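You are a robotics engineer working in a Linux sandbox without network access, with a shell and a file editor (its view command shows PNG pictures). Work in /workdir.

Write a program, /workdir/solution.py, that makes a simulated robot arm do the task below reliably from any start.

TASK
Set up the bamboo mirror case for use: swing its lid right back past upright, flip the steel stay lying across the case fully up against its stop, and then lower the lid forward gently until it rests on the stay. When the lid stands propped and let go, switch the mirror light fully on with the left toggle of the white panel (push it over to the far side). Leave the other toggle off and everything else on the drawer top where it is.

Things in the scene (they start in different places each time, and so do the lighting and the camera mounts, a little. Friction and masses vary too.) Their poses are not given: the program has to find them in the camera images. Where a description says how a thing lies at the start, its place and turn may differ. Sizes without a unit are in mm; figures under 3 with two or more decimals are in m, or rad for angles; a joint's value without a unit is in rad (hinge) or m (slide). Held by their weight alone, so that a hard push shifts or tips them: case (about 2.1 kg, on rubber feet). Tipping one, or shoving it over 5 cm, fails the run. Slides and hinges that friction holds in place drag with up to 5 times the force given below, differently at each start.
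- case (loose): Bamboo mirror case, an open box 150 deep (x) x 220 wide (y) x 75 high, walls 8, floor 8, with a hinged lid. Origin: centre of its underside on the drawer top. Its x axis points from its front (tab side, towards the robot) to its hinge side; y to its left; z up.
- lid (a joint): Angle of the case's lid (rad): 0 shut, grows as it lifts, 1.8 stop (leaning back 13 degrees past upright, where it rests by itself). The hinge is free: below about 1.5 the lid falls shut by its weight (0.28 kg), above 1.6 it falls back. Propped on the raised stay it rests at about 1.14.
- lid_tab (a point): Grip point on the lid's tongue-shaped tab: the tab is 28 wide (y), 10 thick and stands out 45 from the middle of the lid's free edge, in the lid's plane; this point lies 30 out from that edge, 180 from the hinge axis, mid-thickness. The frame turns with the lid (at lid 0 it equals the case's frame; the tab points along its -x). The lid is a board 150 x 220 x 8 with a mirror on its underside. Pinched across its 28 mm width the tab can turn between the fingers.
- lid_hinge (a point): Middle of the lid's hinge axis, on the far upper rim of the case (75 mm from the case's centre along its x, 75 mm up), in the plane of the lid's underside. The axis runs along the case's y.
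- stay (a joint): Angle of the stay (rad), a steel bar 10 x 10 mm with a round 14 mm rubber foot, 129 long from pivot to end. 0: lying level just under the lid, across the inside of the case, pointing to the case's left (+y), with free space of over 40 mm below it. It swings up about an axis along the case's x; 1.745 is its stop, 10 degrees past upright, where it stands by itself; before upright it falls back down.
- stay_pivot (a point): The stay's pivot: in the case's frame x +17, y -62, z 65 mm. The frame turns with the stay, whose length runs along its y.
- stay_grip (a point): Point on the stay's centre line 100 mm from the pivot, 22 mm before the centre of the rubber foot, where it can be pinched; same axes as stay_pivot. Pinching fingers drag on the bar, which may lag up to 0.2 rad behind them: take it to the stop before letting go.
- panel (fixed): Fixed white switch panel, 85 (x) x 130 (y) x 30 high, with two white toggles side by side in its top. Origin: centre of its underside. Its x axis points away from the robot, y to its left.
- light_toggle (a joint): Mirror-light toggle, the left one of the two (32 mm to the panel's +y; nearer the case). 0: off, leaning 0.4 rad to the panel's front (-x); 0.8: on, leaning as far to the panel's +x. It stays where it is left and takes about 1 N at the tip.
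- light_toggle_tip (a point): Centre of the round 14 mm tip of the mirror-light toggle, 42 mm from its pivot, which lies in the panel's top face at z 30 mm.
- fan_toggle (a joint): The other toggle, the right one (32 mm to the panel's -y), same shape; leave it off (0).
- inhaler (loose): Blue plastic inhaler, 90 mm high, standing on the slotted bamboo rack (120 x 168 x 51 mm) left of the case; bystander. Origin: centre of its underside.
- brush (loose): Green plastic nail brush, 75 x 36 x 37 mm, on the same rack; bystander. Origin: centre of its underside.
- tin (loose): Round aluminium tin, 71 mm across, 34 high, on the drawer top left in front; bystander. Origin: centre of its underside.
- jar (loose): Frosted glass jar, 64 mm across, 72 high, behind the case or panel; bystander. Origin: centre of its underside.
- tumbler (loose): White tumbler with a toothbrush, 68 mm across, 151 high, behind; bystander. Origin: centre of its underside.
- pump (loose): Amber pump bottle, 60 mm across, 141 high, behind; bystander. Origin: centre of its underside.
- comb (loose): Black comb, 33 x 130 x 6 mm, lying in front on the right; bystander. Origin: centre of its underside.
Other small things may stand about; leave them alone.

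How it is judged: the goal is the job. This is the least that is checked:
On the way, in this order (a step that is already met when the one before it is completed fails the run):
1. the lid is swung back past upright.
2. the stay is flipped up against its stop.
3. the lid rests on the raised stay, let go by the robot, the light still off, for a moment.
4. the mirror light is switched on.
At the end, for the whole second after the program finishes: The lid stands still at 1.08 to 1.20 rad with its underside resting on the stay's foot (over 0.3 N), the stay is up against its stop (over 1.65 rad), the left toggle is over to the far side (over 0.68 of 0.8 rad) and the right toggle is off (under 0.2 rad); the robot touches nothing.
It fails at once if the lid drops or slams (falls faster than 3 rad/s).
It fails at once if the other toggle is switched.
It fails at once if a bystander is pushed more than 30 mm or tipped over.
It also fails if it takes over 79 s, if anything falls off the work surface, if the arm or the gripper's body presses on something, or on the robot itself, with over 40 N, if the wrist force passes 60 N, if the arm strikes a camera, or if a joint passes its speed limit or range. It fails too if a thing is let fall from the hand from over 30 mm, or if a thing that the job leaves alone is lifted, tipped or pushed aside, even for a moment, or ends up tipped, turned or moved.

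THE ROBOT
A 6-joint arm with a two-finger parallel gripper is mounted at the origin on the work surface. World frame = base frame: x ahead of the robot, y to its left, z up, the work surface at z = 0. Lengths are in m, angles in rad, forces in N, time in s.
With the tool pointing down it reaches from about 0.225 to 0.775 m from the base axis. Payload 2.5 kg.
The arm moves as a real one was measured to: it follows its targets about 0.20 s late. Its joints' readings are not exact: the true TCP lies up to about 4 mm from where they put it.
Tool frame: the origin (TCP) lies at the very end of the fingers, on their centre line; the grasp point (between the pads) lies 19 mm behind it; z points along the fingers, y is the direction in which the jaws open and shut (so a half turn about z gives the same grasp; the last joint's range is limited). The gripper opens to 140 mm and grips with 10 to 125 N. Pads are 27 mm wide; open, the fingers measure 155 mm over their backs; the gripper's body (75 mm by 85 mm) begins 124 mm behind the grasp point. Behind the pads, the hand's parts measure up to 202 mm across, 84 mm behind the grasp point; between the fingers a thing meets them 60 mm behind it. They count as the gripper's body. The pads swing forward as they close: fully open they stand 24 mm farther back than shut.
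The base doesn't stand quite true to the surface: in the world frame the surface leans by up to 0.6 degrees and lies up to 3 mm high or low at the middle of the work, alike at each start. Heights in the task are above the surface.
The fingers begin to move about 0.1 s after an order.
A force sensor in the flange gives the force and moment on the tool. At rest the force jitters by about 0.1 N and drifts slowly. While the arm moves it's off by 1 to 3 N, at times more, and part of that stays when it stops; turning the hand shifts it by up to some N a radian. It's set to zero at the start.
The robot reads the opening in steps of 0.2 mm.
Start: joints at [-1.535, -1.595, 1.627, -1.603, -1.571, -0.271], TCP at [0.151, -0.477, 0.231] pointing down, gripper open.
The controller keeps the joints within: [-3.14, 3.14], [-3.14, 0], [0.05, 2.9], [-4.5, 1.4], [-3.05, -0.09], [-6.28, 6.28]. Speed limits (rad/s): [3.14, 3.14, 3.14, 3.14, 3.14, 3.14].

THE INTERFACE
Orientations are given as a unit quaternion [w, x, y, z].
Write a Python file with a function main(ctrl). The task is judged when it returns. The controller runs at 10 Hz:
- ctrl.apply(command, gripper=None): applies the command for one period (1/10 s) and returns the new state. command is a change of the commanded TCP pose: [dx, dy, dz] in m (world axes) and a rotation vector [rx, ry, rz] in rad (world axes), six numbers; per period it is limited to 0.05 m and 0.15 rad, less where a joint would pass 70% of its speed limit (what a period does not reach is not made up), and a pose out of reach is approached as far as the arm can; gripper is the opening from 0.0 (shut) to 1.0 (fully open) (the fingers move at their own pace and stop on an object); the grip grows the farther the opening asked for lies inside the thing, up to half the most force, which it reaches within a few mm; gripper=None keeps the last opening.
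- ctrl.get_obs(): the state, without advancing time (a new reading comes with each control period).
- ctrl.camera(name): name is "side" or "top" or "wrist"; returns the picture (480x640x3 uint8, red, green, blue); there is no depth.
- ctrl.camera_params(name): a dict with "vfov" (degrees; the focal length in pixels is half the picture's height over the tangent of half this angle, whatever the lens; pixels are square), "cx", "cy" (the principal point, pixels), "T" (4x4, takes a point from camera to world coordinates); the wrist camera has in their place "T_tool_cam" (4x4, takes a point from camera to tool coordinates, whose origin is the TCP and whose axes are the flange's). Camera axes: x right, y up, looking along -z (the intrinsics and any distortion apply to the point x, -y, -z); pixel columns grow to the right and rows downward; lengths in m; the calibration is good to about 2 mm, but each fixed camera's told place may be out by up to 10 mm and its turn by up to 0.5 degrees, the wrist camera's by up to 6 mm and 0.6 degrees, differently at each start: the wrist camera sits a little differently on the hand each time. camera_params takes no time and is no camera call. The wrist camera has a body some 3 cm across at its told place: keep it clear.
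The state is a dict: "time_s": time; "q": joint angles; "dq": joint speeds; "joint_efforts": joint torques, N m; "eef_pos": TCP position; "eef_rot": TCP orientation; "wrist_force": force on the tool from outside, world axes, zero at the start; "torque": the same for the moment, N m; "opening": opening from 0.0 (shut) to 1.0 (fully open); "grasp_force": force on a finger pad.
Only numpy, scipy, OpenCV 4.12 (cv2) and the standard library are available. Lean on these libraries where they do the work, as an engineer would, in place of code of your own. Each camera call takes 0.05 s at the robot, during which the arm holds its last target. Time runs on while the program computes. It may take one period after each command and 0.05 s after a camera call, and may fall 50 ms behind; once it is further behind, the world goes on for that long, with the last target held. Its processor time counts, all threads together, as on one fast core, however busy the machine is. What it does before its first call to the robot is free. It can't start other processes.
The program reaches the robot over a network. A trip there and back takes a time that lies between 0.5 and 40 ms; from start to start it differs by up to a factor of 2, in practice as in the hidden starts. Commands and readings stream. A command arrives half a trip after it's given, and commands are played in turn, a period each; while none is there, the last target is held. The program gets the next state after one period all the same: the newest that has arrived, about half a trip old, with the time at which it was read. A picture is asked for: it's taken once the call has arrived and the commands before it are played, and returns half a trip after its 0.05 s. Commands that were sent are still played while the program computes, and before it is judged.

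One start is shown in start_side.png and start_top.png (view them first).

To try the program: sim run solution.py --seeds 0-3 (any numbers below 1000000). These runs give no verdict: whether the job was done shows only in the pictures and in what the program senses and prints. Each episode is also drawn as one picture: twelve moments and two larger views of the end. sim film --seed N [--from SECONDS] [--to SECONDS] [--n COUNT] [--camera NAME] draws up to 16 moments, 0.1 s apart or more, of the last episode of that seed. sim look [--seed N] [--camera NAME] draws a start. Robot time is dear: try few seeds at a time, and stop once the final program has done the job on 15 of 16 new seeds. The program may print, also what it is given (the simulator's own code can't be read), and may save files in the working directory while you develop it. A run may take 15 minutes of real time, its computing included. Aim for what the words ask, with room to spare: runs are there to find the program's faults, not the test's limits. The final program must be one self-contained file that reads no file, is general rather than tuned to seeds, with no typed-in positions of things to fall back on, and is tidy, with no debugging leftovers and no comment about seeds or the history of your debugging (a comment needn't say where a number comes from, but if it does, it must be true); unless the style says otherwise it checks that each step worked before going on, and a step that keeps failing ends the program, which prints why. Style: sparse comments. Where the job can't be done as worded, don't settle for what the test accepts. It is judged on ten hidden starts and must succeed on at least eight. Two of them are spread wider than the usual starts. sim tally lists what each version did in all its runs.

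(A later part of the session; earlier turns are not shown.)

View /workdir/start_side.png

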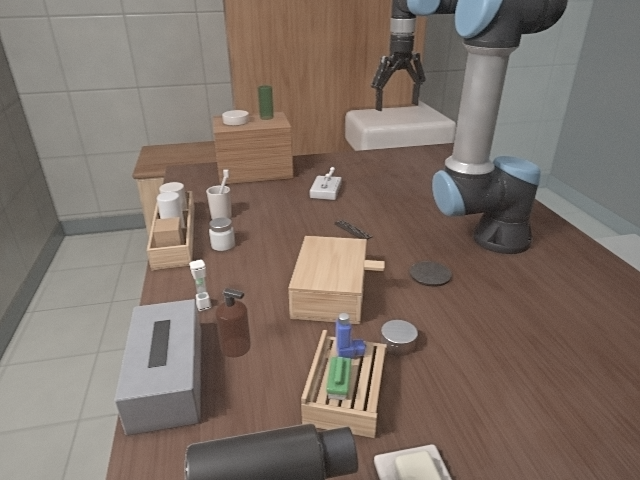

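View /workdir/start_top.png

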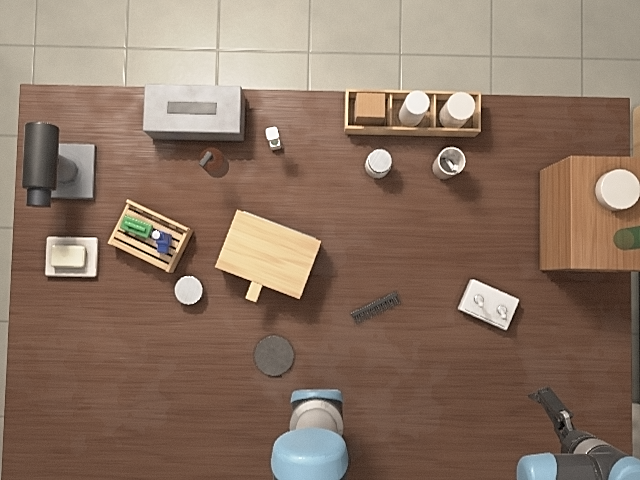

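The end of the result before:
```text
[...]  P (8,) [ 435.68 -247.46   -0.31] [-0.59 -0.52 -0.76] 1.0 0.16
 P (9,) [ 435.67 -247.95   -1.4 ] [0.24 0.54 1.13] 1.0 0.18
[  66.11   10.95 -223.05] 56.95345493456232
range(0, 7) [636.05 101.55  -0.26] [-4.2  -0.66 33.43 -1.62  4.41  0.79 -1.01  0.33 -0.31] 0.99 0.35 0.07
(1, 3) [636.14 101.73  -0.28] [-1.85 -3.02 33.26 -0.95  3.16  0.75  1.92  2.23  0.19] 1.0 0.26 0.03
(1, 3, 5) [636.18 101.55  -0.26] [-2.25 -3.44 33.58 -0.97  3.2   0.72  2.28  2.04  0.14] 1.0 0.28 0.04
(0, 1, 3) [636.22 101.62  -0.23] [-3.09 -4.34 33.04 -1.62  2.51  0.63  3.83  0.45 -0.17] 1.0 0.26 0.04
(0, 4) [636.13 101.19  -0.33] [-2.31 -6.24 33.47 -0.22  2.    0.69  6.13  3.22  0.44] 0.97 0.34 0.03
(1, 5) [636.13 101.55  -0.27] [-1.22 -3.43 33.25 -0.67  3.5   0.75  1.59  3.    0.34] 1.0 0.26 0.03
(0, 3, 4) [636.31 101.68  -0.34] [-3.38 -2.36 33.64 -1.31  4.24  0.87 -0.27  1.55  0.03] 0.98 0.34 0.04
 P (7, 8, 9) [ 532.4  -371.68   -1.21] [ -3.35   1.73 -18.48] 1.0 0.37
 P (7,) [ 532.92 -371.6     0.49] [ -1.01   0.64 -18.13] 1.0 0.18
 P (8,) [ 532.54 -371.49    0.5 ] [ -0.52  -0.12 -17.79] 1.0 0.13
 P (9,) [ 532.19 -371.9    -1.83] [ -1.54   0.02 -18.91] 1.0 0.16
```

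```bash
cd /workdir; cat > solution.py <<'E'
"""Prop the mirror case's lid on its stay, then switch the mirror light on."""
import cv2
import numpy as np
from scipy.optimize import least_squares
from scipy.spatial.transform import Rotation as Rot

cv2.setNumThreads(1)

DT = 0.1
STROKE = 0.140
TRAVEL_Z = 0.31

LID_STOP, LID_PROPPED = 1.8, 1.142
STAY_STOP = 1.745
TOGGLE_ON = 0.8
TAB_WIDTH, FOOT_WIDTH, TIP_RADIUS = 0.028, 0.014, 0.007
LID_TOP, PANEL_TOP = 0.083, 0.029
LID_OUTLINE = [(0.075, -0.11), (0.075, 0.11), (-0.075, 0.11), (-0.075, 0.014),
               (-0.12, 0.014), (-0.12, -0.014), (-0.075, -0.014), (-0.075, -0.11)]
PANEL_OUTLINE = [(0.0425, -0.065), (0.0425, 0.065), (-0.0425, 0.065), (-0.0425, -0.065)]


class StepFailed(Exception):
    pass


# ---- Geometry ----

def rot(axis, angle):
    return Rot.from_euler(axis, angle).as_matrix()


def pose(R, p):
    T = np.eye(4)
    T[:3, :3], T[:3, 3] = R, p
    return T


def nudge(v):
    return pose(Rot.from_rotvec(v[3:]).as_matrix(), v[:3])


def carry(T, pts):
    return np.asarray(pts) @ T[:3, :3].T + T[:3, 3]


def ease(seconds):
    n = int(np.ceil(seconds / DT))
    return (1 - np.cos(np.pi * np.arange(1, n + 1) / n)) / 2


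def hand(T, yaw, lean=0.0):
    """Tool pointing down in the frame T, its body leaning towards T's -x."""
    return T[:3, :3] @ rot('y', -lean) @ rot('z', yaw) @ rot('x', np.pi)


def lid_frame(case, angle):
    return case @ pose(rot('y', angle), [0.075, 0, 0.075])


def stay_frame(case, angle):
    return case @ pose(rot('x', angle), [0.017, -0.062, 0.065])


def tab_point(case, angle):
    return carry(lid_frame(case, angle), [-0.18, 0, 0.004])


def foot_point(case, angle):
    return carry(stay_frame(case, angle), [0, 0.122, 0])


def tip_point(panel, angle):
    return carry(panel @ pose(rot('y', angle - 0.4), [0, 0.032, 0.03]), [0, 0, 0.042])


# ---- Vision ----

class View:
    def __init__(self, image, params, T):
        self.image, self.T = image, np.asarray(T)
        self.f = image.shape[0] / 2 / np.tan(np.radians(params['vfov']) / 2)
        self.centre = np.array([params['cx'], params['cy']])

    def project(self, pts, correction=np.eye(4)):
        T = self.T @ correction
        c = (np.asarray(pts) - T[:3, 3]) @ T[:3, :3]
        return self.centre + self.f * c[..., :2] * [1, -1] / -c[..., 2:]

    def channel(self, weights=(0, 1, 0)):
        return cv2.GaussianBlur(self.image.astype(np.float32) @ np.float32(weights), (0, 0), 1.0)


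def sample(image, uv):
    return cv2.remap(image, uv.astype(np.float32), None, cv2.INTER_CUBIC, borderMode=cv2.BORDER_REPLICATE)


def search(view, weights, outline, height, y_range):
    """Rough pose of a flat shape that outshines its surround, by normalised correlation."""
    cell, ring = 0.004, 0.016
    xs, ys = np.arange(0.15, 0.92, cell), np.arange(*y_range, cell)
    plan = sample(view.channel(weights), view.project(np.stack(np.broadcast_arrays(xs[:, None], ys, height), -1)))
    n = int((np.linalg.norm(outline, axis=1).max() + ring) / cell) + 2
    contour = np.float32(outline) / cell
    depth = np.float32([[cv2.pointPolygonTest(contour, (i, j), True) for j in range(-n, n + 1)]
                        for i in range(-n, n + 1)])
    best = (-np.inf,)
    for degrees in range(-80, 81, 4):
        turn = cv2.getRotationMatrix2D((n, n), degrees, 1)
        turned = cv2.warpAffine(depth, turn, depth.shape, borderValue=-n)
        inside = np.clip(turned + 0.5, 0, 1)
        support = np.float32(turned > -ring / cell)
        support /= support.sum()
        share = (inside * support).sum()
        mean, square = (cv2.filter2D(a, -1, support) for a in (plan, plan * plan))
        score = cv2.filter2D(plan, -1, (inside - share) * support)
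        score /= np.sqrt((square - mean * mean + 9) * share * (1 - share))
        _, peak, _, (j, i) = cv2.minMaxLoc(score)
        best = max(best, (peak, xs[i], ys[j], degrees))
    peak, x, y, degrees = best
    return pose(rot('z', np.radians(degrees)), [x, y, 0]), peak


def edge_points(outline, height):
    pts, normals = [], []
    for a, b in zip(np.array(outline), np.roll(outline, -1, 0)):
        length = np.linalg.norm(b - a)
        t = (b - a) / length
        for s in np.linspace(0.005, length - 0.005, max(4, int(length / 0.007))):
            pts.append([*(a + s * t), height])
            normals.append([t[1], -t[0], 0])
    return np.array(pts), np.array(normals)


def find_edges(grey, uv, normals, reach):
    """The sharpest bright-to-dark step along each normal, and whether it is a real one."""
    s = np.arange(-reach, reach + 0.1, 0.25)
    n = normals[:, None]
    line = uv[:, None] + s[:, None] * n
    drop = sample(grey, line - n) - sample(grey, line + n)
    k = drop.argmax(1)
    return uv + s[k, None] * normals, (drop.max(1) > 8) & (k > 0) & (k < len(s) - 1)


def fit_outline(views, guess, outline, height, calibrate=False):
    """Refined pose, correction of the camera's mount, and the share of the outline that matches."""
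    pts, normals = edge_points(outline, height)
    greys = [v.channel() for v in views]
    mount_sigma = np.repeat([0.003, 0.006], 3) * (1 if calibrate else 0.01)
    sigma = np.r_[0.05, 0.05, 0.003, 0.006, 0.006, 0.2, mount_sigma]

    def project(x, p):
        world, correction = carry(guess @ nudge(x[:6]), p), nudge(x[6:])
        return np.array([v.project(world, correction) for v in views])

    def misfit(x):
        return ((project(x, pts) - found) * n).sum(-1)

    x = np.zeros(12)
    for reach in (28, 8, 3):
        uv = project(x, pts)
        n = project(x, pts + 0.001 * normals) - uv
        n /= np.linalg.norm(n, axis=-1, keepdims=True)
        found, ok = map(np.array, zip(*(find_edges(*a, reach) for a in zip(greys, uv, n))))
        x = least_squares(lambda x: np.r_[misfit(x)[ok], x / sigma], x,
                          x_scale=sigma, loss='soft_l1', max_nfev=15).x
    return guess @ nudge(x[:6]), nudge(x[6:]), np.mean(ok & (abs(misfit(x)) < 1.5))


# ---- Motion ----

class Robot:
    def __init__(self, ctrl):
        self.ctrl = ctrl
        self.obs = ctrl.get_obs()
        self.mount = np.array(ctrl.camera_params('wrist')['T_tool_cam'])
        self.p, self.R = self.tcp[:3, 3], self.tcp[:3, :3]

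    @property
    def tcp(self):
        return pose(Rot.from_quat(np.roll(self.obs['eef_rot'], -1)).as_matrix(), self.obs['eef_pos'])

    @property
    def force(self):
        return np.array(self.obs['wrist_force'])

    @property
    def gap(self):
        return self.obs['opening'] * STROKE

    def look(self, name='wrist'):
        params = self.ctrl.camera_params(name)
        return View(self.ctrl.camera(name), params, self.tcp @ self.mount if name == 'wrist' else params['T'])

    def step(self, p=None, R=None, gap=None):
        p = self.p if p is None else np.asarray(p)
        R = self.R if R is None else R
        turn = Rot.from_matrix(R @ self.R.T).as_rotvec()
        self.obs = self.ctrl.apply(np.r_[p - self.p, turn], None if gap is None else gap / STROKE)
        self.p, self.R = p, R

    def settle(self):
        for k in range(12):
            self.step()
            if k >= 2 and np.abs(self.obs['dq']).max() < 0.006:
                break

    def move(self, p, R=None, speed=0.25, gap=None):
        """Smooth move that swings round the base instead of cutting past it."""
        R0, R = self.R, self.R if R is None else R
        turn = Rot.from_matrix(R @ R0.T).as_rotvec()
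        a, b = (np.array([np.hypot(*v[:2]), np.arctan2(v[1], v[0]), v[2]]) for v in (self.p, p))
        swing = b[1] - a[1]
        angle = max(np.linalg.norm(turn), abs(swing), abs(turn[2] - swing))
        for s in ease(max(np.linalg.norm(p - self.p) / speed, angle / 1.1, 0.4)):
            radius, bearing, z = a + s * (b - a)
            self.step([radius * np.cos(bearing), radius * np.sin(bearing), z],
                      Rot.from_rotvec(s * turn).as_matrix() @ R0, gap)

    def goto(self, p, R, speed=0.3, gap=None):
        """Move through free space, come to rest, and make up what the controller dropped."""
        for _ in range(3):
            self.move(p, R, speed, gap)
            self.settle()
            T = self.tcp
            if np.linalg.norm(T[:3, 3] - p) < 0.0006 and Rot.from_matrix(T[:3, :3] @ R.T).magnitude() < 0.004:
                return
            self.p, self.R = T[:3, 3], T[:3, :3]
        raise StepFailed(f'the arm cannot reach {np.round(p, 3)}')

    def rise(self, z=TRAVEL_Z):
        if self.p[2] < z - 0.002:
            self.move(np.r_[self.p[:2], z])
E
cat > tail_probe.py <<'E'
import pickle
def main(ctrl):
    np.set_printoptions(precision=2,suppress=True,linewidth=200)
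    r=Robot(ctrl); top=r.look('top'); S={}
    case,s1=search(top,(0,1,-1),LID_OUTLINE,LID_TOP,(-.45,.6))
    panel,s2=search(top,(0,0,1),PANEL_OUTLINE,PANEL_TOP,(-.7,case[1,3])); print(s1,s2,case[:3,3],panel[:3,3])
    def log(t): print(t,round(r.obs['time_s'],1),(r.tcp[:3,3]-r.p)*1e3,(r.force-f0)@case[:3,:3],round(r.gap*1e3,1),round(r.obs['grasp_force'],1))
    def snap(n): S[n]=[(v.image,v.T,v.f,v.centre) for v in (r.look(c) for c in ('wrist','top','side'))]
    r.rise(); V=[]
    for yaw,z in((-np.pi/2,.28),(0,.2)):
        R=hand(case,yaw); r.goto(carry(case,[0,0,z])-R@[.035,0,0],R,speed=.35); V.append(r.look())
    case,c,q=fit_outline(V,case,LID_OUTLINE,LID_TOP,True); r.mount=r.mount@c; print(q,case[:3,3]*1e3,c[:3,3]*1e3)
    def pinch(w):
        for k in range(5): r.step(gap=w+.004); log('pre')
        for k in range(16):
            r.step(gap=w+.003-k*.0005); log('close%.1f'%(3-k*.5))
            if r.obs['grasp_force']>4: break
        for k in range(4): r.step(); log('hold')
    R=hand(case,0); off=R[:,2]*.015
    r.goto(tab_point(case,0)-R[:,2]*.03,R,gap=.055); r.goto(tab_point(case,0)+off,R,speed=.1); f0=r.force; snap('a')
    pinch(.028)
    for k,s in enumerate(ease(5)):
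        r.step(tab_point(case,s*1.78)+off)
        if k%2:log('lid%.2f'%(s*1.78))
    r.settle(); log('end'); snap('b')
    for k in range(6): r.step(gap=.055); log('open')
    r.rise(); r.settle(); snap('c')
    R2=hand(case,-np.pi/2); o2=R2[:,2]*.012
    r.goto(np.r_[foot_point(case,0)[:2],.29],R2,gap=.036); snap('d')
    r.goto(foot_point(case,0)+o2,R2,speed=.15); f0=r.force; snap('e')
    pinch(.014)
    for k,s in enumerate(ease(4)):
        r.step(foot_point(case,s*1.68)+o2)
        if k%2:log('stay%.2f'%(s*1.68))
    for a in np.arange(1.69,1.82,.01):
        r.step(foot_point(case,a)+o2); log('stay%.2f'%a)
        if ((r.force-f0)@case[:3,:3])[1]>6: break
    r.move(foot_point(case,1.745)+o2);r.settle(); log('end')
    for k in range(5): r.step(gap=.05)
    r.rise(); r.settle(); snap('f')
    r.goto(tab_point(case,1.8)-R[:,2]*.05,R,gap=.055); snap('g');r.goto(tab_point(case,1.8)+off,R,speed=.1); f0=r.force
    pinch(.028)
    for k,s in enumerate(ease(2.5)):
        r.step(tab_point(case,1.8-s*.6)+off)
        if k%2:log('lid%.2f'%(1.8-s*.6))
    for a in np.arange(1.195,1.1,-.005):
        r.step(tab_point(case,a)+off); log('lid%.3f'%a)
        if ((r.force-f0)@case[:3,:3])[0]>6: break
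    r.move(tab_point(case,1.142)+off); r.settle(); log('end')
    for k in range(5): r.step(gap=.055)
    r.rise(); r.settle(); snap('h')
    R=hand(panel,-np.pi/2); p=carry(panel,[0,0,.3])-R@[.035,0,0]
    r.goto(p,R,gap=.14); v=r.look(); snap('i')
    panel,_,q=fit_outline([v],panel,PANEL_OUTLINE,PANEL_TOP); print(q,panel[:3,3]*1e3)
    R3=hand(panel,-np.pi/2,.15)
    st=carry(panel,[-.045,.032,.06])
    r.goto(st+[0,0,.06],R3,gap=0); r.goto(st,R3,speed=.1); f0=r.force; snap('j')
    cs=case;case=panel
    for x in np.arange(-.044,.012,.0015):
        r.step(carry(panel,[x,.032,.06])); log('push%.1f'%(x*1e3))
        if ((r.force-f0)@case[:3,:3])[0]<-9: break
    r.move(r.p-.015*panel[:3,0]); r.rise(.12); r.goto(p-[0,0,.12],R,gap=.14); snap('k')
    pickle.dump((cs,panel,S),open(f'd/s_{cs[0,3]:.3f}.pk','wb'))
E
cat solution.py tail_probe.py > probe.py; sim run probe.py --seeds 0
```

```text
seed 0: ran (57.96 s, 0.46 s of it while the program computed)
  peaks (forces smoothed over 0.04 s; joint_speed as a share of its limit): {'wrist_N': 25.36, 'joint_speed': 0.52}
  printed:
    0.9035606980323792 0.9416319131851196 [0.49 0.1  0.  ] [ 0.48 -0.2   0.  ]
    0.9826086956521739 [497.09 103.67   1.05] [-0.6   3.26 -0.57]
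    pre 9.8 [-0.02 -0.03 -0.01] [ 0.14 -0.21 -0.16] 54.9 0.0
    pre 9.9 [-0.01 -0.    0.  ] [ 0.31 -0.05 -0.15] 34.8 0.0
    pre 10.0 [-0.03  0.01 -0.03] [ 0.01 -0.12 -0.3 ] 32.0 0.0
    pre 10.1 [-0.01 -0.01  0.  ] [-0.04 -0.01 -0.13] 32.0 0.0
    pre 10.2 [-0.01  0.02 -0.01] [-0.1  -0.04  0.16] 32.0 0.0
    close3.0 10.3 [-0.04  0.   -0.03] [-0.18 -0.07  0.22] 32.0 0.0
    close2.5 10.4 [-0.   -0.01 -0.01] [ 0.25 -0.16  0.09] 31.0 0.0
    close2.0 10.5 [-0.02  0.   -0.  ] [ 0.   -0.19 -0.03] 30.4 0.0
    close1.5 10.6 [-0.   -0.01  0.01] [-0.13 -0.17  0.15] 30.0 0.0
    close1.0 10.7 [-0.02  0.03 -0.02] [-0.1  -0.42 -0.14] 29.5 0.0
    close0.5 10.8 [ 0.01 -0.01  0.02] [ 0.04 -0.28  0.  ] 29.1 0.0
    close0.0 10.9 [-0.02  0.02 -0.  ] [-0.11  0.12 -0.15] 28.5 0.1
    close-0.5 11.0 [0.02 0.14 0.02] [-0.02  1.42 -0.16] 28.1 0.8
    close-1.0 11.1 [0.05 0.16 0.04] [-0.05  1.2   0.28] 27.7 6.1
    hold 11.2 [0.08 0.15 0.07] [-0.27  1.11  1.03] 27.5 12.0
    hold 11.3 [0.06 0.13 0.06] [-0.56  1.13  0.88] 27.5 12.0
    hold 11.4 [0.08 0.14 0.09] [-0.31  1.13  1.  ] 27.5 12.0
    hold 11.5 [0.05 0.14 0.07] [-0.39  1.    0.92] 27.5 12.0
    lid0.01 11.7 [ 0.    0.15 -1.1 ] [ 0.66  1.51 -1.45] 27.5 11.9
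    lid0.03 11.9 [-0.08  0.17 -3.33] [ 1.4   1.56 -2.48] 27.5 11.8
    lid0.06 12.1 [-0.3   0.25 -5.73] [ 1.82  1.56 -2.72] 27.5 11.8
    lid0.11 12.3 [-0.65  0.41 -7.97] [ 1.23  1.94 -2.86] 27.5 11.8
    lid0.17 12.5 [ -1.28   0.68 -10.06] [ 1.53  1.92 -3.15] 27.5 11.8
    lid0.24 12.7 [ -2.27   1.12 -11.93] [ 1.65  1.61 -2.96] 27.5 11.8
    lid0.32 12.9 [ -3.57   1.65 -13.48] [ 1.84  1.15 -3.45] 27.5 11.8
    lid0.41 13.1 [ -5.14   2.33 -14.63] [ 1.21  1.1  -2.95] 27.5 11.8
    lid0.51 13.3 [ -6.88   3.04 -15.24] [ 1.14  0.67 -3.39] 27.5 11.8
    lid0.61 13.5 [ -8.82   3.84 -15.33] [ 0.37  0.95 -3.37] 27.5 11.8
    lid0.72 13.7 [-10.74   4.64 -14.92] [-0.08  0.25 -3.55] 27.5 11.8
    lid0.83 13.9 [-12.52   5.33 -13.94] [-0.1  -0.93 -2.91] 27.5 11.8
    lid0.95 14.1 [-14.09   5.93 -12.47] [-0.67 -0.71 -2.72] 27.5 11.9
    lid1.06 14.3 [-15.21   6.33 -10.68] [-0.95 -1.49 -2.38] 27.5 12.0
    lid1.17 14.5 [-15.85   6.53  -8.59] [-1.49 -2.31 -0.97] 27.5 12.1
    lid1.27 14.7 [-16.02   6.51  -6.45] [-1.73 -3.73 -0.24] 27.5 12.2
    lid1.37 14.9 [-15.67   6.26  -4.35] [-1.67 -4.26  0.35] 27.5 12.4
    lid1.46 15.1 [-14.83   5.82  -2.45] [-2.43 -4.57  1.98] 27.5 12.5
    lid1.54 15.3 [-13.49   5.16  -0.83] [-2.12 -5.14  2.67] 27.5 12.7
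    lid1.61 15.5 [-11.87   4.36   0.34] [-1.46 -5.91  3.62] 27.5 12.9
    lid1.67 15.7 [-9.99  3.54  1.12] [-0.55 -5.77  4.8 ] 27.5 13.0
    lid1.72 15.9 [-7.99  2.58  1.5 ] [-0.52 -5.83  4.6 ] 27.5 13.2
    lid1.75 16.1 [-5.79  1.6   1.64] [-0.01 -6.36  5.87] 27.5 13.3
    lid1.77 16.3 [-3.6   0.63  1.37] [-0.01 -6.78  6.47] 27.5 13.4
    lid1.78 16.5 [-1.39 -0.33  0.92] [ 0.33 -6.41  6.42] 27.5 13.4
    end 16.8 [-0.04 -0.93  0.58] [ 0.28 -6.66  6.22] 27.5 13.4
    open 17.1 [ 0.07 -1.    0.6 ] [ 0.32 -6.44  6.1 ] 27.5 13.4
    open 17.2 [ 0.01 -0.1   0.09] [-0.14 -0.14 -0.27] 47.8 0.0
    open 17.3 [-0.01 -0.    0.03] [-0.34 -0.32 -0.3 ] 54.9 0.0
    open 17.4 [-0.   -0.    0.01] [-0.47 -0.27 -0.11] 54.9 0.0
    open 17.5 [-0.01  0.04 -0.  ] [-0.37 -0.27 -0.26] 54.9 0.0
    open 17.6 [-0.   -0.01  0.01] [-0.19 -0.34 -0.4 ] 54.9 0.0
    pre 24.2 [0.02 0.01 0.03] [-0.27 -0.41 -0.03] 36.0 0.0
    pre 24.3 [-0.01  0.02  0.02] [ 0.03 -0.39 -0.05] 18.7 0.0
    pre 24.4 [0.   0.01 0.  ] [ 0.12 -0.27 -0.13] 17.9 0.0
    pre 24.5 [ 0.   -0.03 -0.01] [-0.09 -0.43 -0.03] 17.9 0.0
    pre 24.6 [-0.    0.02  0.03] [-0.25 -0.34 -0.29] 17.9 0.0
    close3.0 24.7 [ 0.01 -0.01  0.01] [-0.24 -0.46 -0.01] 17.9 0.0
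    close2.5 24.8 [-0.03  0.04  0.01] [-0.32 -0.26  0.05] 16.9 0.0
    close2.0 24.9 [-0.03  0.01 -0.01] [-0.25 -0.23 -0.09] 16.5 0.0
    close1.5 25.0 [-0.01 -0.02 -0.01] [-0.18 -0.11  0.05] 15.9 0.0
    close1.0 25.1 [-0.03  0.01 -0.03] [-0.14 -0.2  -0.11] 15.5 0.0
    close0.5 25.2 [-0.04  0.01 -0.01] [ 0.03 -0.44 -0.07] 14.9 0.0
    close0.0 25.3 [-0.02 -0.02 -0.02] [-0.18 -0.23 -0.18] 14.5 0.0
    close-0.5 25.4 [-0.03  0.02 -0.  ] [-0.42 -0.29  0.24] 13.9 0.2
    close-1.0 25.5 [-0.12  0.04 -0.06] [-1.15 -0.39  0.58] 13.5 0.8
    close-1.5 25.6 [-0.1   0.07 -0.03] [-1.09 -0.6   0.63] 13.1 2.4
    close-2.0 25.7 [-0.13  0.07 -0.04] [-1.19 -0.64  1.04] 12.7 4.7
    hold 25.8 [-0.1   0.03  0.01] [-1.15 -0.68  1.03] 12.3 7.6
    hold 25.9 [-0.15  0.04 -0.05] [-1.1  -0.74  1.07] 12.3 7.6
    hold 26.0 [-0.14  0.07 -0.02] [-1.26 -0.59  1.1 ] 12.3 7.6
    hold 26.1 [-0.15  0.04 -0.05] [-1.53 -0.69  0.74] 12.3 7.6
    stay0.01 26.3 [-0.16  0.06 -1.19] [-0.81 -0.34 -0.28] 12.3 7.6
    stay0.04 26.5 [-0.14  0.12 -3.39] [-1.   -0.26 -0.56] 12.3 7.6
    stay0.09 26.7 [-0.02  0.36 -5.7 ] [-0.79 -0.61 -0.92] 12.3 7.5
    stay0.16 26.9 [ 0.29  0.89 -7.83] [-0.74  0.27 -1.06] 12.3 7.6
    stay0.25 27.1 [ 0.68  1.84 -9.71] [-0.51  0.16 -0.91] 12.3 7.6
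    stay0.35 27.3 [  1.28   3.08 -11.16] [-0.58  0.63 -1.33] 12.3 7.6
    stay0.46 27.5 [  1.97   4.63 -12.13] [-0.32  0.61 -0.42] 12.3 7.6
    stay0.58 27.7 [  2.77   6.35 -12.46] [-0.52  0.46 -0.78] 12.3 7.6
    stay0.71 27.9 [  3.55   8.2  -12.16] [-0.78 -0.12 -0.53] 12.3 7.6
    stay0.84 28.1 [  4.26   9.79 -11.25] [-0.7   1.06 -0.33] 12.3 7.6
    stay0.97 28.3 [ 4.82 11.1  -9.78] [-0.52  0.96  0.01] 12.3 7.6
    stay1.10 28.5 [ 5.17 11.88 -7.96] [-0.65  0.29  0.06] 12.3 7.6
    stay1.22 28.7 [ 5.23 12.16 -6.02] [-1.13  0.74 -0.04] 12.3 7.6
    stay1.33 28.9 [ 5.07 11.83 -4.11] [-0.66  0.65  0.46] 12.3 7.6
    stay1.43 29.1 [ 4.65 10.93 -2.43] [-0.8   0.48  0.87] 12.3 7.6
    stay1.52 29.3 [ 4.05  9.57 -1.13] [-1.21  0.42  1.45] 12.3 7.6
    stay1.59 29.5 [ 3.27  7.86 -0.25] [-2.13  0.79  0.46] 12.3 7.6
    stay1.64 29.7 [2.44 5.87 0.19] [-1.44  0.35  1.14] 12.3 7.6
    stay1.67 29.9 [1.52 3.75 0.34] [-1.52  0.26  1.21] 12.3 7.6
    stay1.68 30.1 [0.59 1.54 0.22] [-1.63 -0.06  1.24] 12.3 7.6
    stay1.69 30.2 [0.63 1.79 0.23] [-1.49  0.06  1.06] 12.3 7.6
    stay1.70 30.3 [0.76 2.03 0.3 ] [-1.54  0.04  1.48] 12.3 7.6
    stay1.71 30.4 [0.8  2.15 0.33] [-1.17 -0.3   1.39] 12.3 7.7
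    stay1.72 30.5 [0.82 2.19 0.37] [-1.39 -0.09  1.76] 12.3 7.7
    stay1.73 30.6 [0.84 2.21 0.4 ] [-1.73 -0.34  1.52] 12.3 7.7
    stay1.74 30.7 [0.82 2.23 0.4 ] [-1.84 -0.01  1.82] 12.3 7.7
    stay1.75 30.8 [0.83 2.22 0.46] [-1.52  0.19  1.91] 12.3 7.7
    stay1.76 30.9 [0.8  2.22 0.44] [-1.87 -0.19  2.04] 12.3 7.7
    stay1.77 31.0 [0.79 2.22 0.49] [-1.96 -0.41  1.77] 12.3 7.7
    stay1.78 31.1 [0.91 2.44 0.56] [-1.97  3.37  2.77] 12.3 7.7
    stay1.79 31.2 [1.13 2.97 0.68] [-1.57  8.    3.22] 12.3 7.8
    end 31.9 [-0.17 -0.09 -0.01] [-1.76 -0.35  1.21] 12.3 7.7
    pre 38.2 [ 0.03 -0.01  0.07] [ 0.16 -0.23 -0.02] 54.9 0.0
    pre 38.3 [ 0.04 -0.01  0.04] [ 0.06  0.17 -0.04] 34.8 0.0
    pre 38.4 [ 0.03 -0.03 -0.  ] [ 0.15 -0.07 -0.13] 32.0 0.0
    pre 38.5 [ 0.02 -0.03  0.  ] [ 0.06 -0.03  0.04] 32.0 0.0
    pre 38.6 [ 0.03 -0.03 -0.01] [ 0.42 -0.16  0.13] 32.0 0.0
    close3.0 38.7 [0.04 0.01 0.04] [ 0.13 -0.11 -0.15] 32.0 0.0
    close2.5 38.8 [0.02 0.01 0.04] [ 0.13 -0.3   0.09] 31.0 0.0
    close2.0 38.9 [ 0.   -0.08  0.04] [ 0.13 -0.8   0.17] 30.4 0.3
    close1.5 39.0 [-0.06 -0.22 -0.01] [-0.34 -1.56  0.46] 30.0 0.9
    close1.0 39.1 [-0.09 -0.36  0.05] [-0.45 -2.61  0.75] 29.7 1.4
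    close0.5 39.2 [-0.12 -0.51  0.04] [-0.44 -3.69  0.91] 29.1 1.9
    close0.0 39.3 [-0.14 -0.66  0.09] [-0.79 -5.04  1.28] 28.7 2.5
    close-0.5 39.4 [-0.19 -0.8   0.1 ] [-1.01 -5.55  1.52] 28.1 3.0
    close-1.0 39.5 [-0.16 -0.82  0.15] [-0.78 -6.34  1.82] 27.7 6.4
    hold 39.6 [-0.19 -0.85  0.12] [-0.77 -6.32  2.01] 27.5 12.2
    hold 39.7 [-0.19 -0.85  0.13] [-0.79 -6.4   1.92] 27.5 12.2
    hold 39.8 [-0.2  -0.88  0.14] [-0.88 -6.34  2.2 ] 27.5 12.2
    hold 39.9 [-0.18 -0.83  0.11] [-0.99 -6.38  2.14] 27.5 12.2
    lid1.79 40.1 [ 1.19 -1.45 -0.22] [ 0.29 -6.31  1.08] 27.5 12.1
    lid1.76 40.3 [ 3.93 -2.62 -0.84] [ 1.2  -6.01  0.81] 27.5 12.1
    lid1.72 40.5 [ 6.61 -3.7  -1.19] [ 2.1  -6.05  0.85] 27.5 12.2
    lid1.66 40.7 [ 8.91 -4.63 -1.21] [ 1.81 -6.31  1.34] 27.5 12.2
    lid1.59 40.9 [10.73 -5.39 -0.67] [ 1.32 -5.7   1.82] 27.5 12.3
    lid1.52 41.1 [11.85 -5.8   0.18] [ 1.52 -5.97  3.01] 27.5 12.4
    lid1.44 41.3 [12.18 -5.81  1.24] [ 1.26 -5.41  3.71] 27.5 12.5
    lid1.37 41.5 [11.68 -5.51  2.2 ] [ 0.49 -4.82  4.  ] 27.5 12.7
    lid1.31 41.7 [10.37 -4.92  2.8 ] [-0.01 -4.91  5.19] 27.5 12.8
    lid1.26 41.9 [ 8.48 -4.03  2.97] [-0.8  -4.43  5.79] 27.5 12.9
    lid1.22 42.1 [ 6.1  -3.01  2.57] [-0.66 -4.18  5.68] 27.5 13.0
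    lid1.20 42.3 [ 3.39 -1.84  1.8 ] [-0.97 -4.1   6.33] 27.5 13.0
    lid1.195 42.5 [ 1.66 -1.06  1.15] [-1.32 -3.97  6.96] 27.5 13.1
    lid1.190 42.6 [ 1.65 -1.06  1.18] [-1.33 -3.76  6.96] 27.5 13.1
    lid1.185 42.7 [ 1.62 -1.05  1.15] [-1.36 -3.5   6.83] 27.5 13.1
    lid1.180 42.8 [ 1.61 -1.04  1.18] [-1.25 -3.72  6.82] 27.5 13.1
    lid1.175 42.9 [ 1.62 -0.99  1.19] [-1.46 -3.46  6.99] 27.5 13.1
    lid1.170 43.0 [ 1.59 -1.    1.18] [-1.63 -3.28  6.74] 27.5 13.1
    lid1.165 43.1 [ 1.6  -0.97  1.21] [-1.62 -3.9   7.17] 27.5 13.2
    lid1.160 43.2 [ 1.6  -0.99  1.22] [-1.76 -3.41  6.94] 27.5 13.2
    lid1.155 43.3 [ 1.61 -0.98  1.24] [-1.67 -3.67  6.97] 27.5 13.2
    lid1.150 43.4 [ 1.6  -1.01  1.22] [-1.93 -3.6   6.73] 27.5 13.2
    lid1.145 43.5 [ 1.59 -0.96  1.23] [-1.87 -3.43  6.85] 27.5 13.2
    lid1.140 43.6 [ 1.56 -0.97  1.24] [-2.13 -3.42  6.59] 27.5 13.2
    lid1.135 43.7 [ 1.55 -0.94  1.23] [-2.1  -3.48  7.28] 27.5 13.2
    lid1.130 43.8 [ 1.57 -0.94  1.25] [-2.08 -3.57  7.11] 27.5 13.2
    lid1.125 43.9 [ 1.55 -0.95  1.25] [-2.42 -3.63  7.05] 27.5 13.2
    lid1.120 44.0 [ 1.54 -0.91  1.25] [-2.   -3.93  7.19] 27.5 13.2
    lid1.115 44.1 [ 1.51 -0.92  1.21] [-1.98 -3.54  6.71] 27.5 13.2
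    lid1.110 44.2 [ 1.52 -0.92  1.24] [-2.01 -3.23  6.95] 27.5 13.3
    lid1.105 44.3 [ 1.68 -0.95  1.39] [-0.79 -3.39  7.95] 27.5 13.4
    end 45.0 [-0.45 -0.17  0.09] [-3.39 -3.84  4.55] 27.5 13.1
    1.0 [ 481.63 -202.66    0.88]
    push-44.0 51.2 [-0.82 -0.37  0.03] [-0.09  0.21 -0.08] 0.0 0.0
    push-42.5 51.3 [-1.8  -0.85  0.04] [-0.08  0.21 -0.24] 0.0 0.0
    push-41.0 51.4 [-2.32 -1.03 -0.  ] [-0.14  0.11 -0.42] 0.0 0.0
    push-39.5 51.5 [-2.49 -1.2   0.04] [ 0.1   0.54 -0.64] 0.0 0.0
    push-38.0 51.6 [-2.59 -1.2   0.  ] [ 0.12  0.22 -0.16] 0.0 0.0
    push-36.5 51.7 [-2.63 -1.22  0.02] [-0.21  0.29 -0.15] 0.0 0.0
    push-35.0 51.8 [-2.63 -1.22  0.01] [ 0.03  0.16 -0.39] 0.0 0.0
    push-33.5 51.9 [-2.62 -1.23  0.03] [-0.27  0.19 -0.5 ] 0.0 0.0
    push-32.0 52.0 [-2.6  -1.21  0.04] [-0.53  0.2  -0.42] 0.0 0.0
    push-30.5 52.1 [-2.63 -1.23  0.02] [-0.37  0.3  -0.37] 0.0 0.0
    push-29.0 52.2 [-2.64 -1.24  0.02] [-0.16  0.27 -0.67] 0.0 0.0
    push-27.5 52.3 [-2.63 -1.25  0.03] [-0.3  -0.02 -0.66] 0.0 0.0
    push-26.0 52.4 [-2.74 -1.34  0.02] [-2.33  0.23  0.85] -0.0 0.8
    push-24.5 52.5 [-2.73 -1.38  0.05] [-2.13 -0.24  1.02] -0.0 0.9
    push-23.0 52.6 [-2.72 -1.38  0.07] [-1.83  0.05  0.85] -0.0 0.8
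    push-21.5 52.7 [-2.72 -1.41  0.09] [-1.76 -0.15  0.57] -0.0 0.8
    push-20.0 52.8 [-2.72 -1.37  0.04] [-1.44  0.04  0.45] -0.0 0.7
    push-18.5 52.9 [-2.7  -1.35  0.05] [-1.64  0.02  1.06] -0.0 0.7
    push-17.0 53.0 [-2.7  -1.37  0.06] [-1.71 -0.18  0.92] -0.0 0.6
    push-15.5 53.1 [-2.72 -1.31  0.04] [-1.54  0.18  0.84] -0.0 0.6
    push-14.0 53.2 [-2.7  -1.35  0.06] [-1.36  0.44  0.84] -0.0 0.6
    push-12.5 53.3 [-2.71 -1.34  0.05] [-1.4  -0.23  0.72] -0.0 0.6
    push-11.0 53.4 [-2.69 -1.38  0.05] [-1.63  0.46  0.43] -0.0 0.6
    push-9.5 53.5 [-2.69 -1.36  0.06] [-1.67  0.1   0.87] -0.0 0.5
    push-8.0 53.6 [-2.68 -1.34  0.06] [-1.5   0.21  0.16] -0.0 0.5
    push-6.5 53.7 [-2.67 -1.36  0.07] [-1.4  -0.12  0.4 ] -0.0 0.5
    push-5.0 53.8 [-2.69 -1.32  0.07] [-1.46 -0.07  0.23] -0.0 0.5
    push-3.5 53.9 [-2.74 -1.31  0.  ] [-1.4  -0.22 -0.34] -0.0 0.6
    push-2.0 54.0 [-2.78 -1.33 -0.03] [-1.82 -0.1  -0.68] -0.0 0.6
    push-0.5 54.1 [-2.78 -1.28 -0.03] [-1.37 -0.03 -0.76] -0.0 0.6
    push1.0 54.2 [-2.83 -1.29 -0.08] [-1.92 -0.15 -0.77] -0.0 0.6
    push2.5 54.3 [-2.81 -1.29 -0.1 ] [-1.46 -0.07 -0.66] -0.0 0.6
    push4.0 54.4 [-2.83 -1.3  -0.1 ] [-2.52  0.2  -0.8 ] -0.0 1.0
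    push5.5 54.5 [-3.34 -1.56 -0.27] [-8.86  0.53  0.88] -0.0 4.3
    push7.0 54.6 [-3.96 -1.95 -0.4 ] [-16.4    1.98   4.7 ] -0.0 8.1
seed 0 drawn, picture: /workdir/pics/film_5_0.png
1 run
```

View /workdir/pics/film_5_0.png

```bash
cd /workdir; python3 -c "
import cv2,numpy as np,pickle,glob
S=pickle.load(open(glob.glob('d/s_*')[0],'rb'))[-1]
I=[S[k][j][0][...,::-1] for k,j in [('c',0),('d',0),('e',0),('f',0),('h',0),('k',0),('c',2),('f',2),('h',2),('c',1),('f',1),('k',1)]]
cv2.imwrite('m.png',np.vstack([np.hstack(I[k:k+3]) for k in (0,3,6,9)]))"
```

View /workdir/m.png

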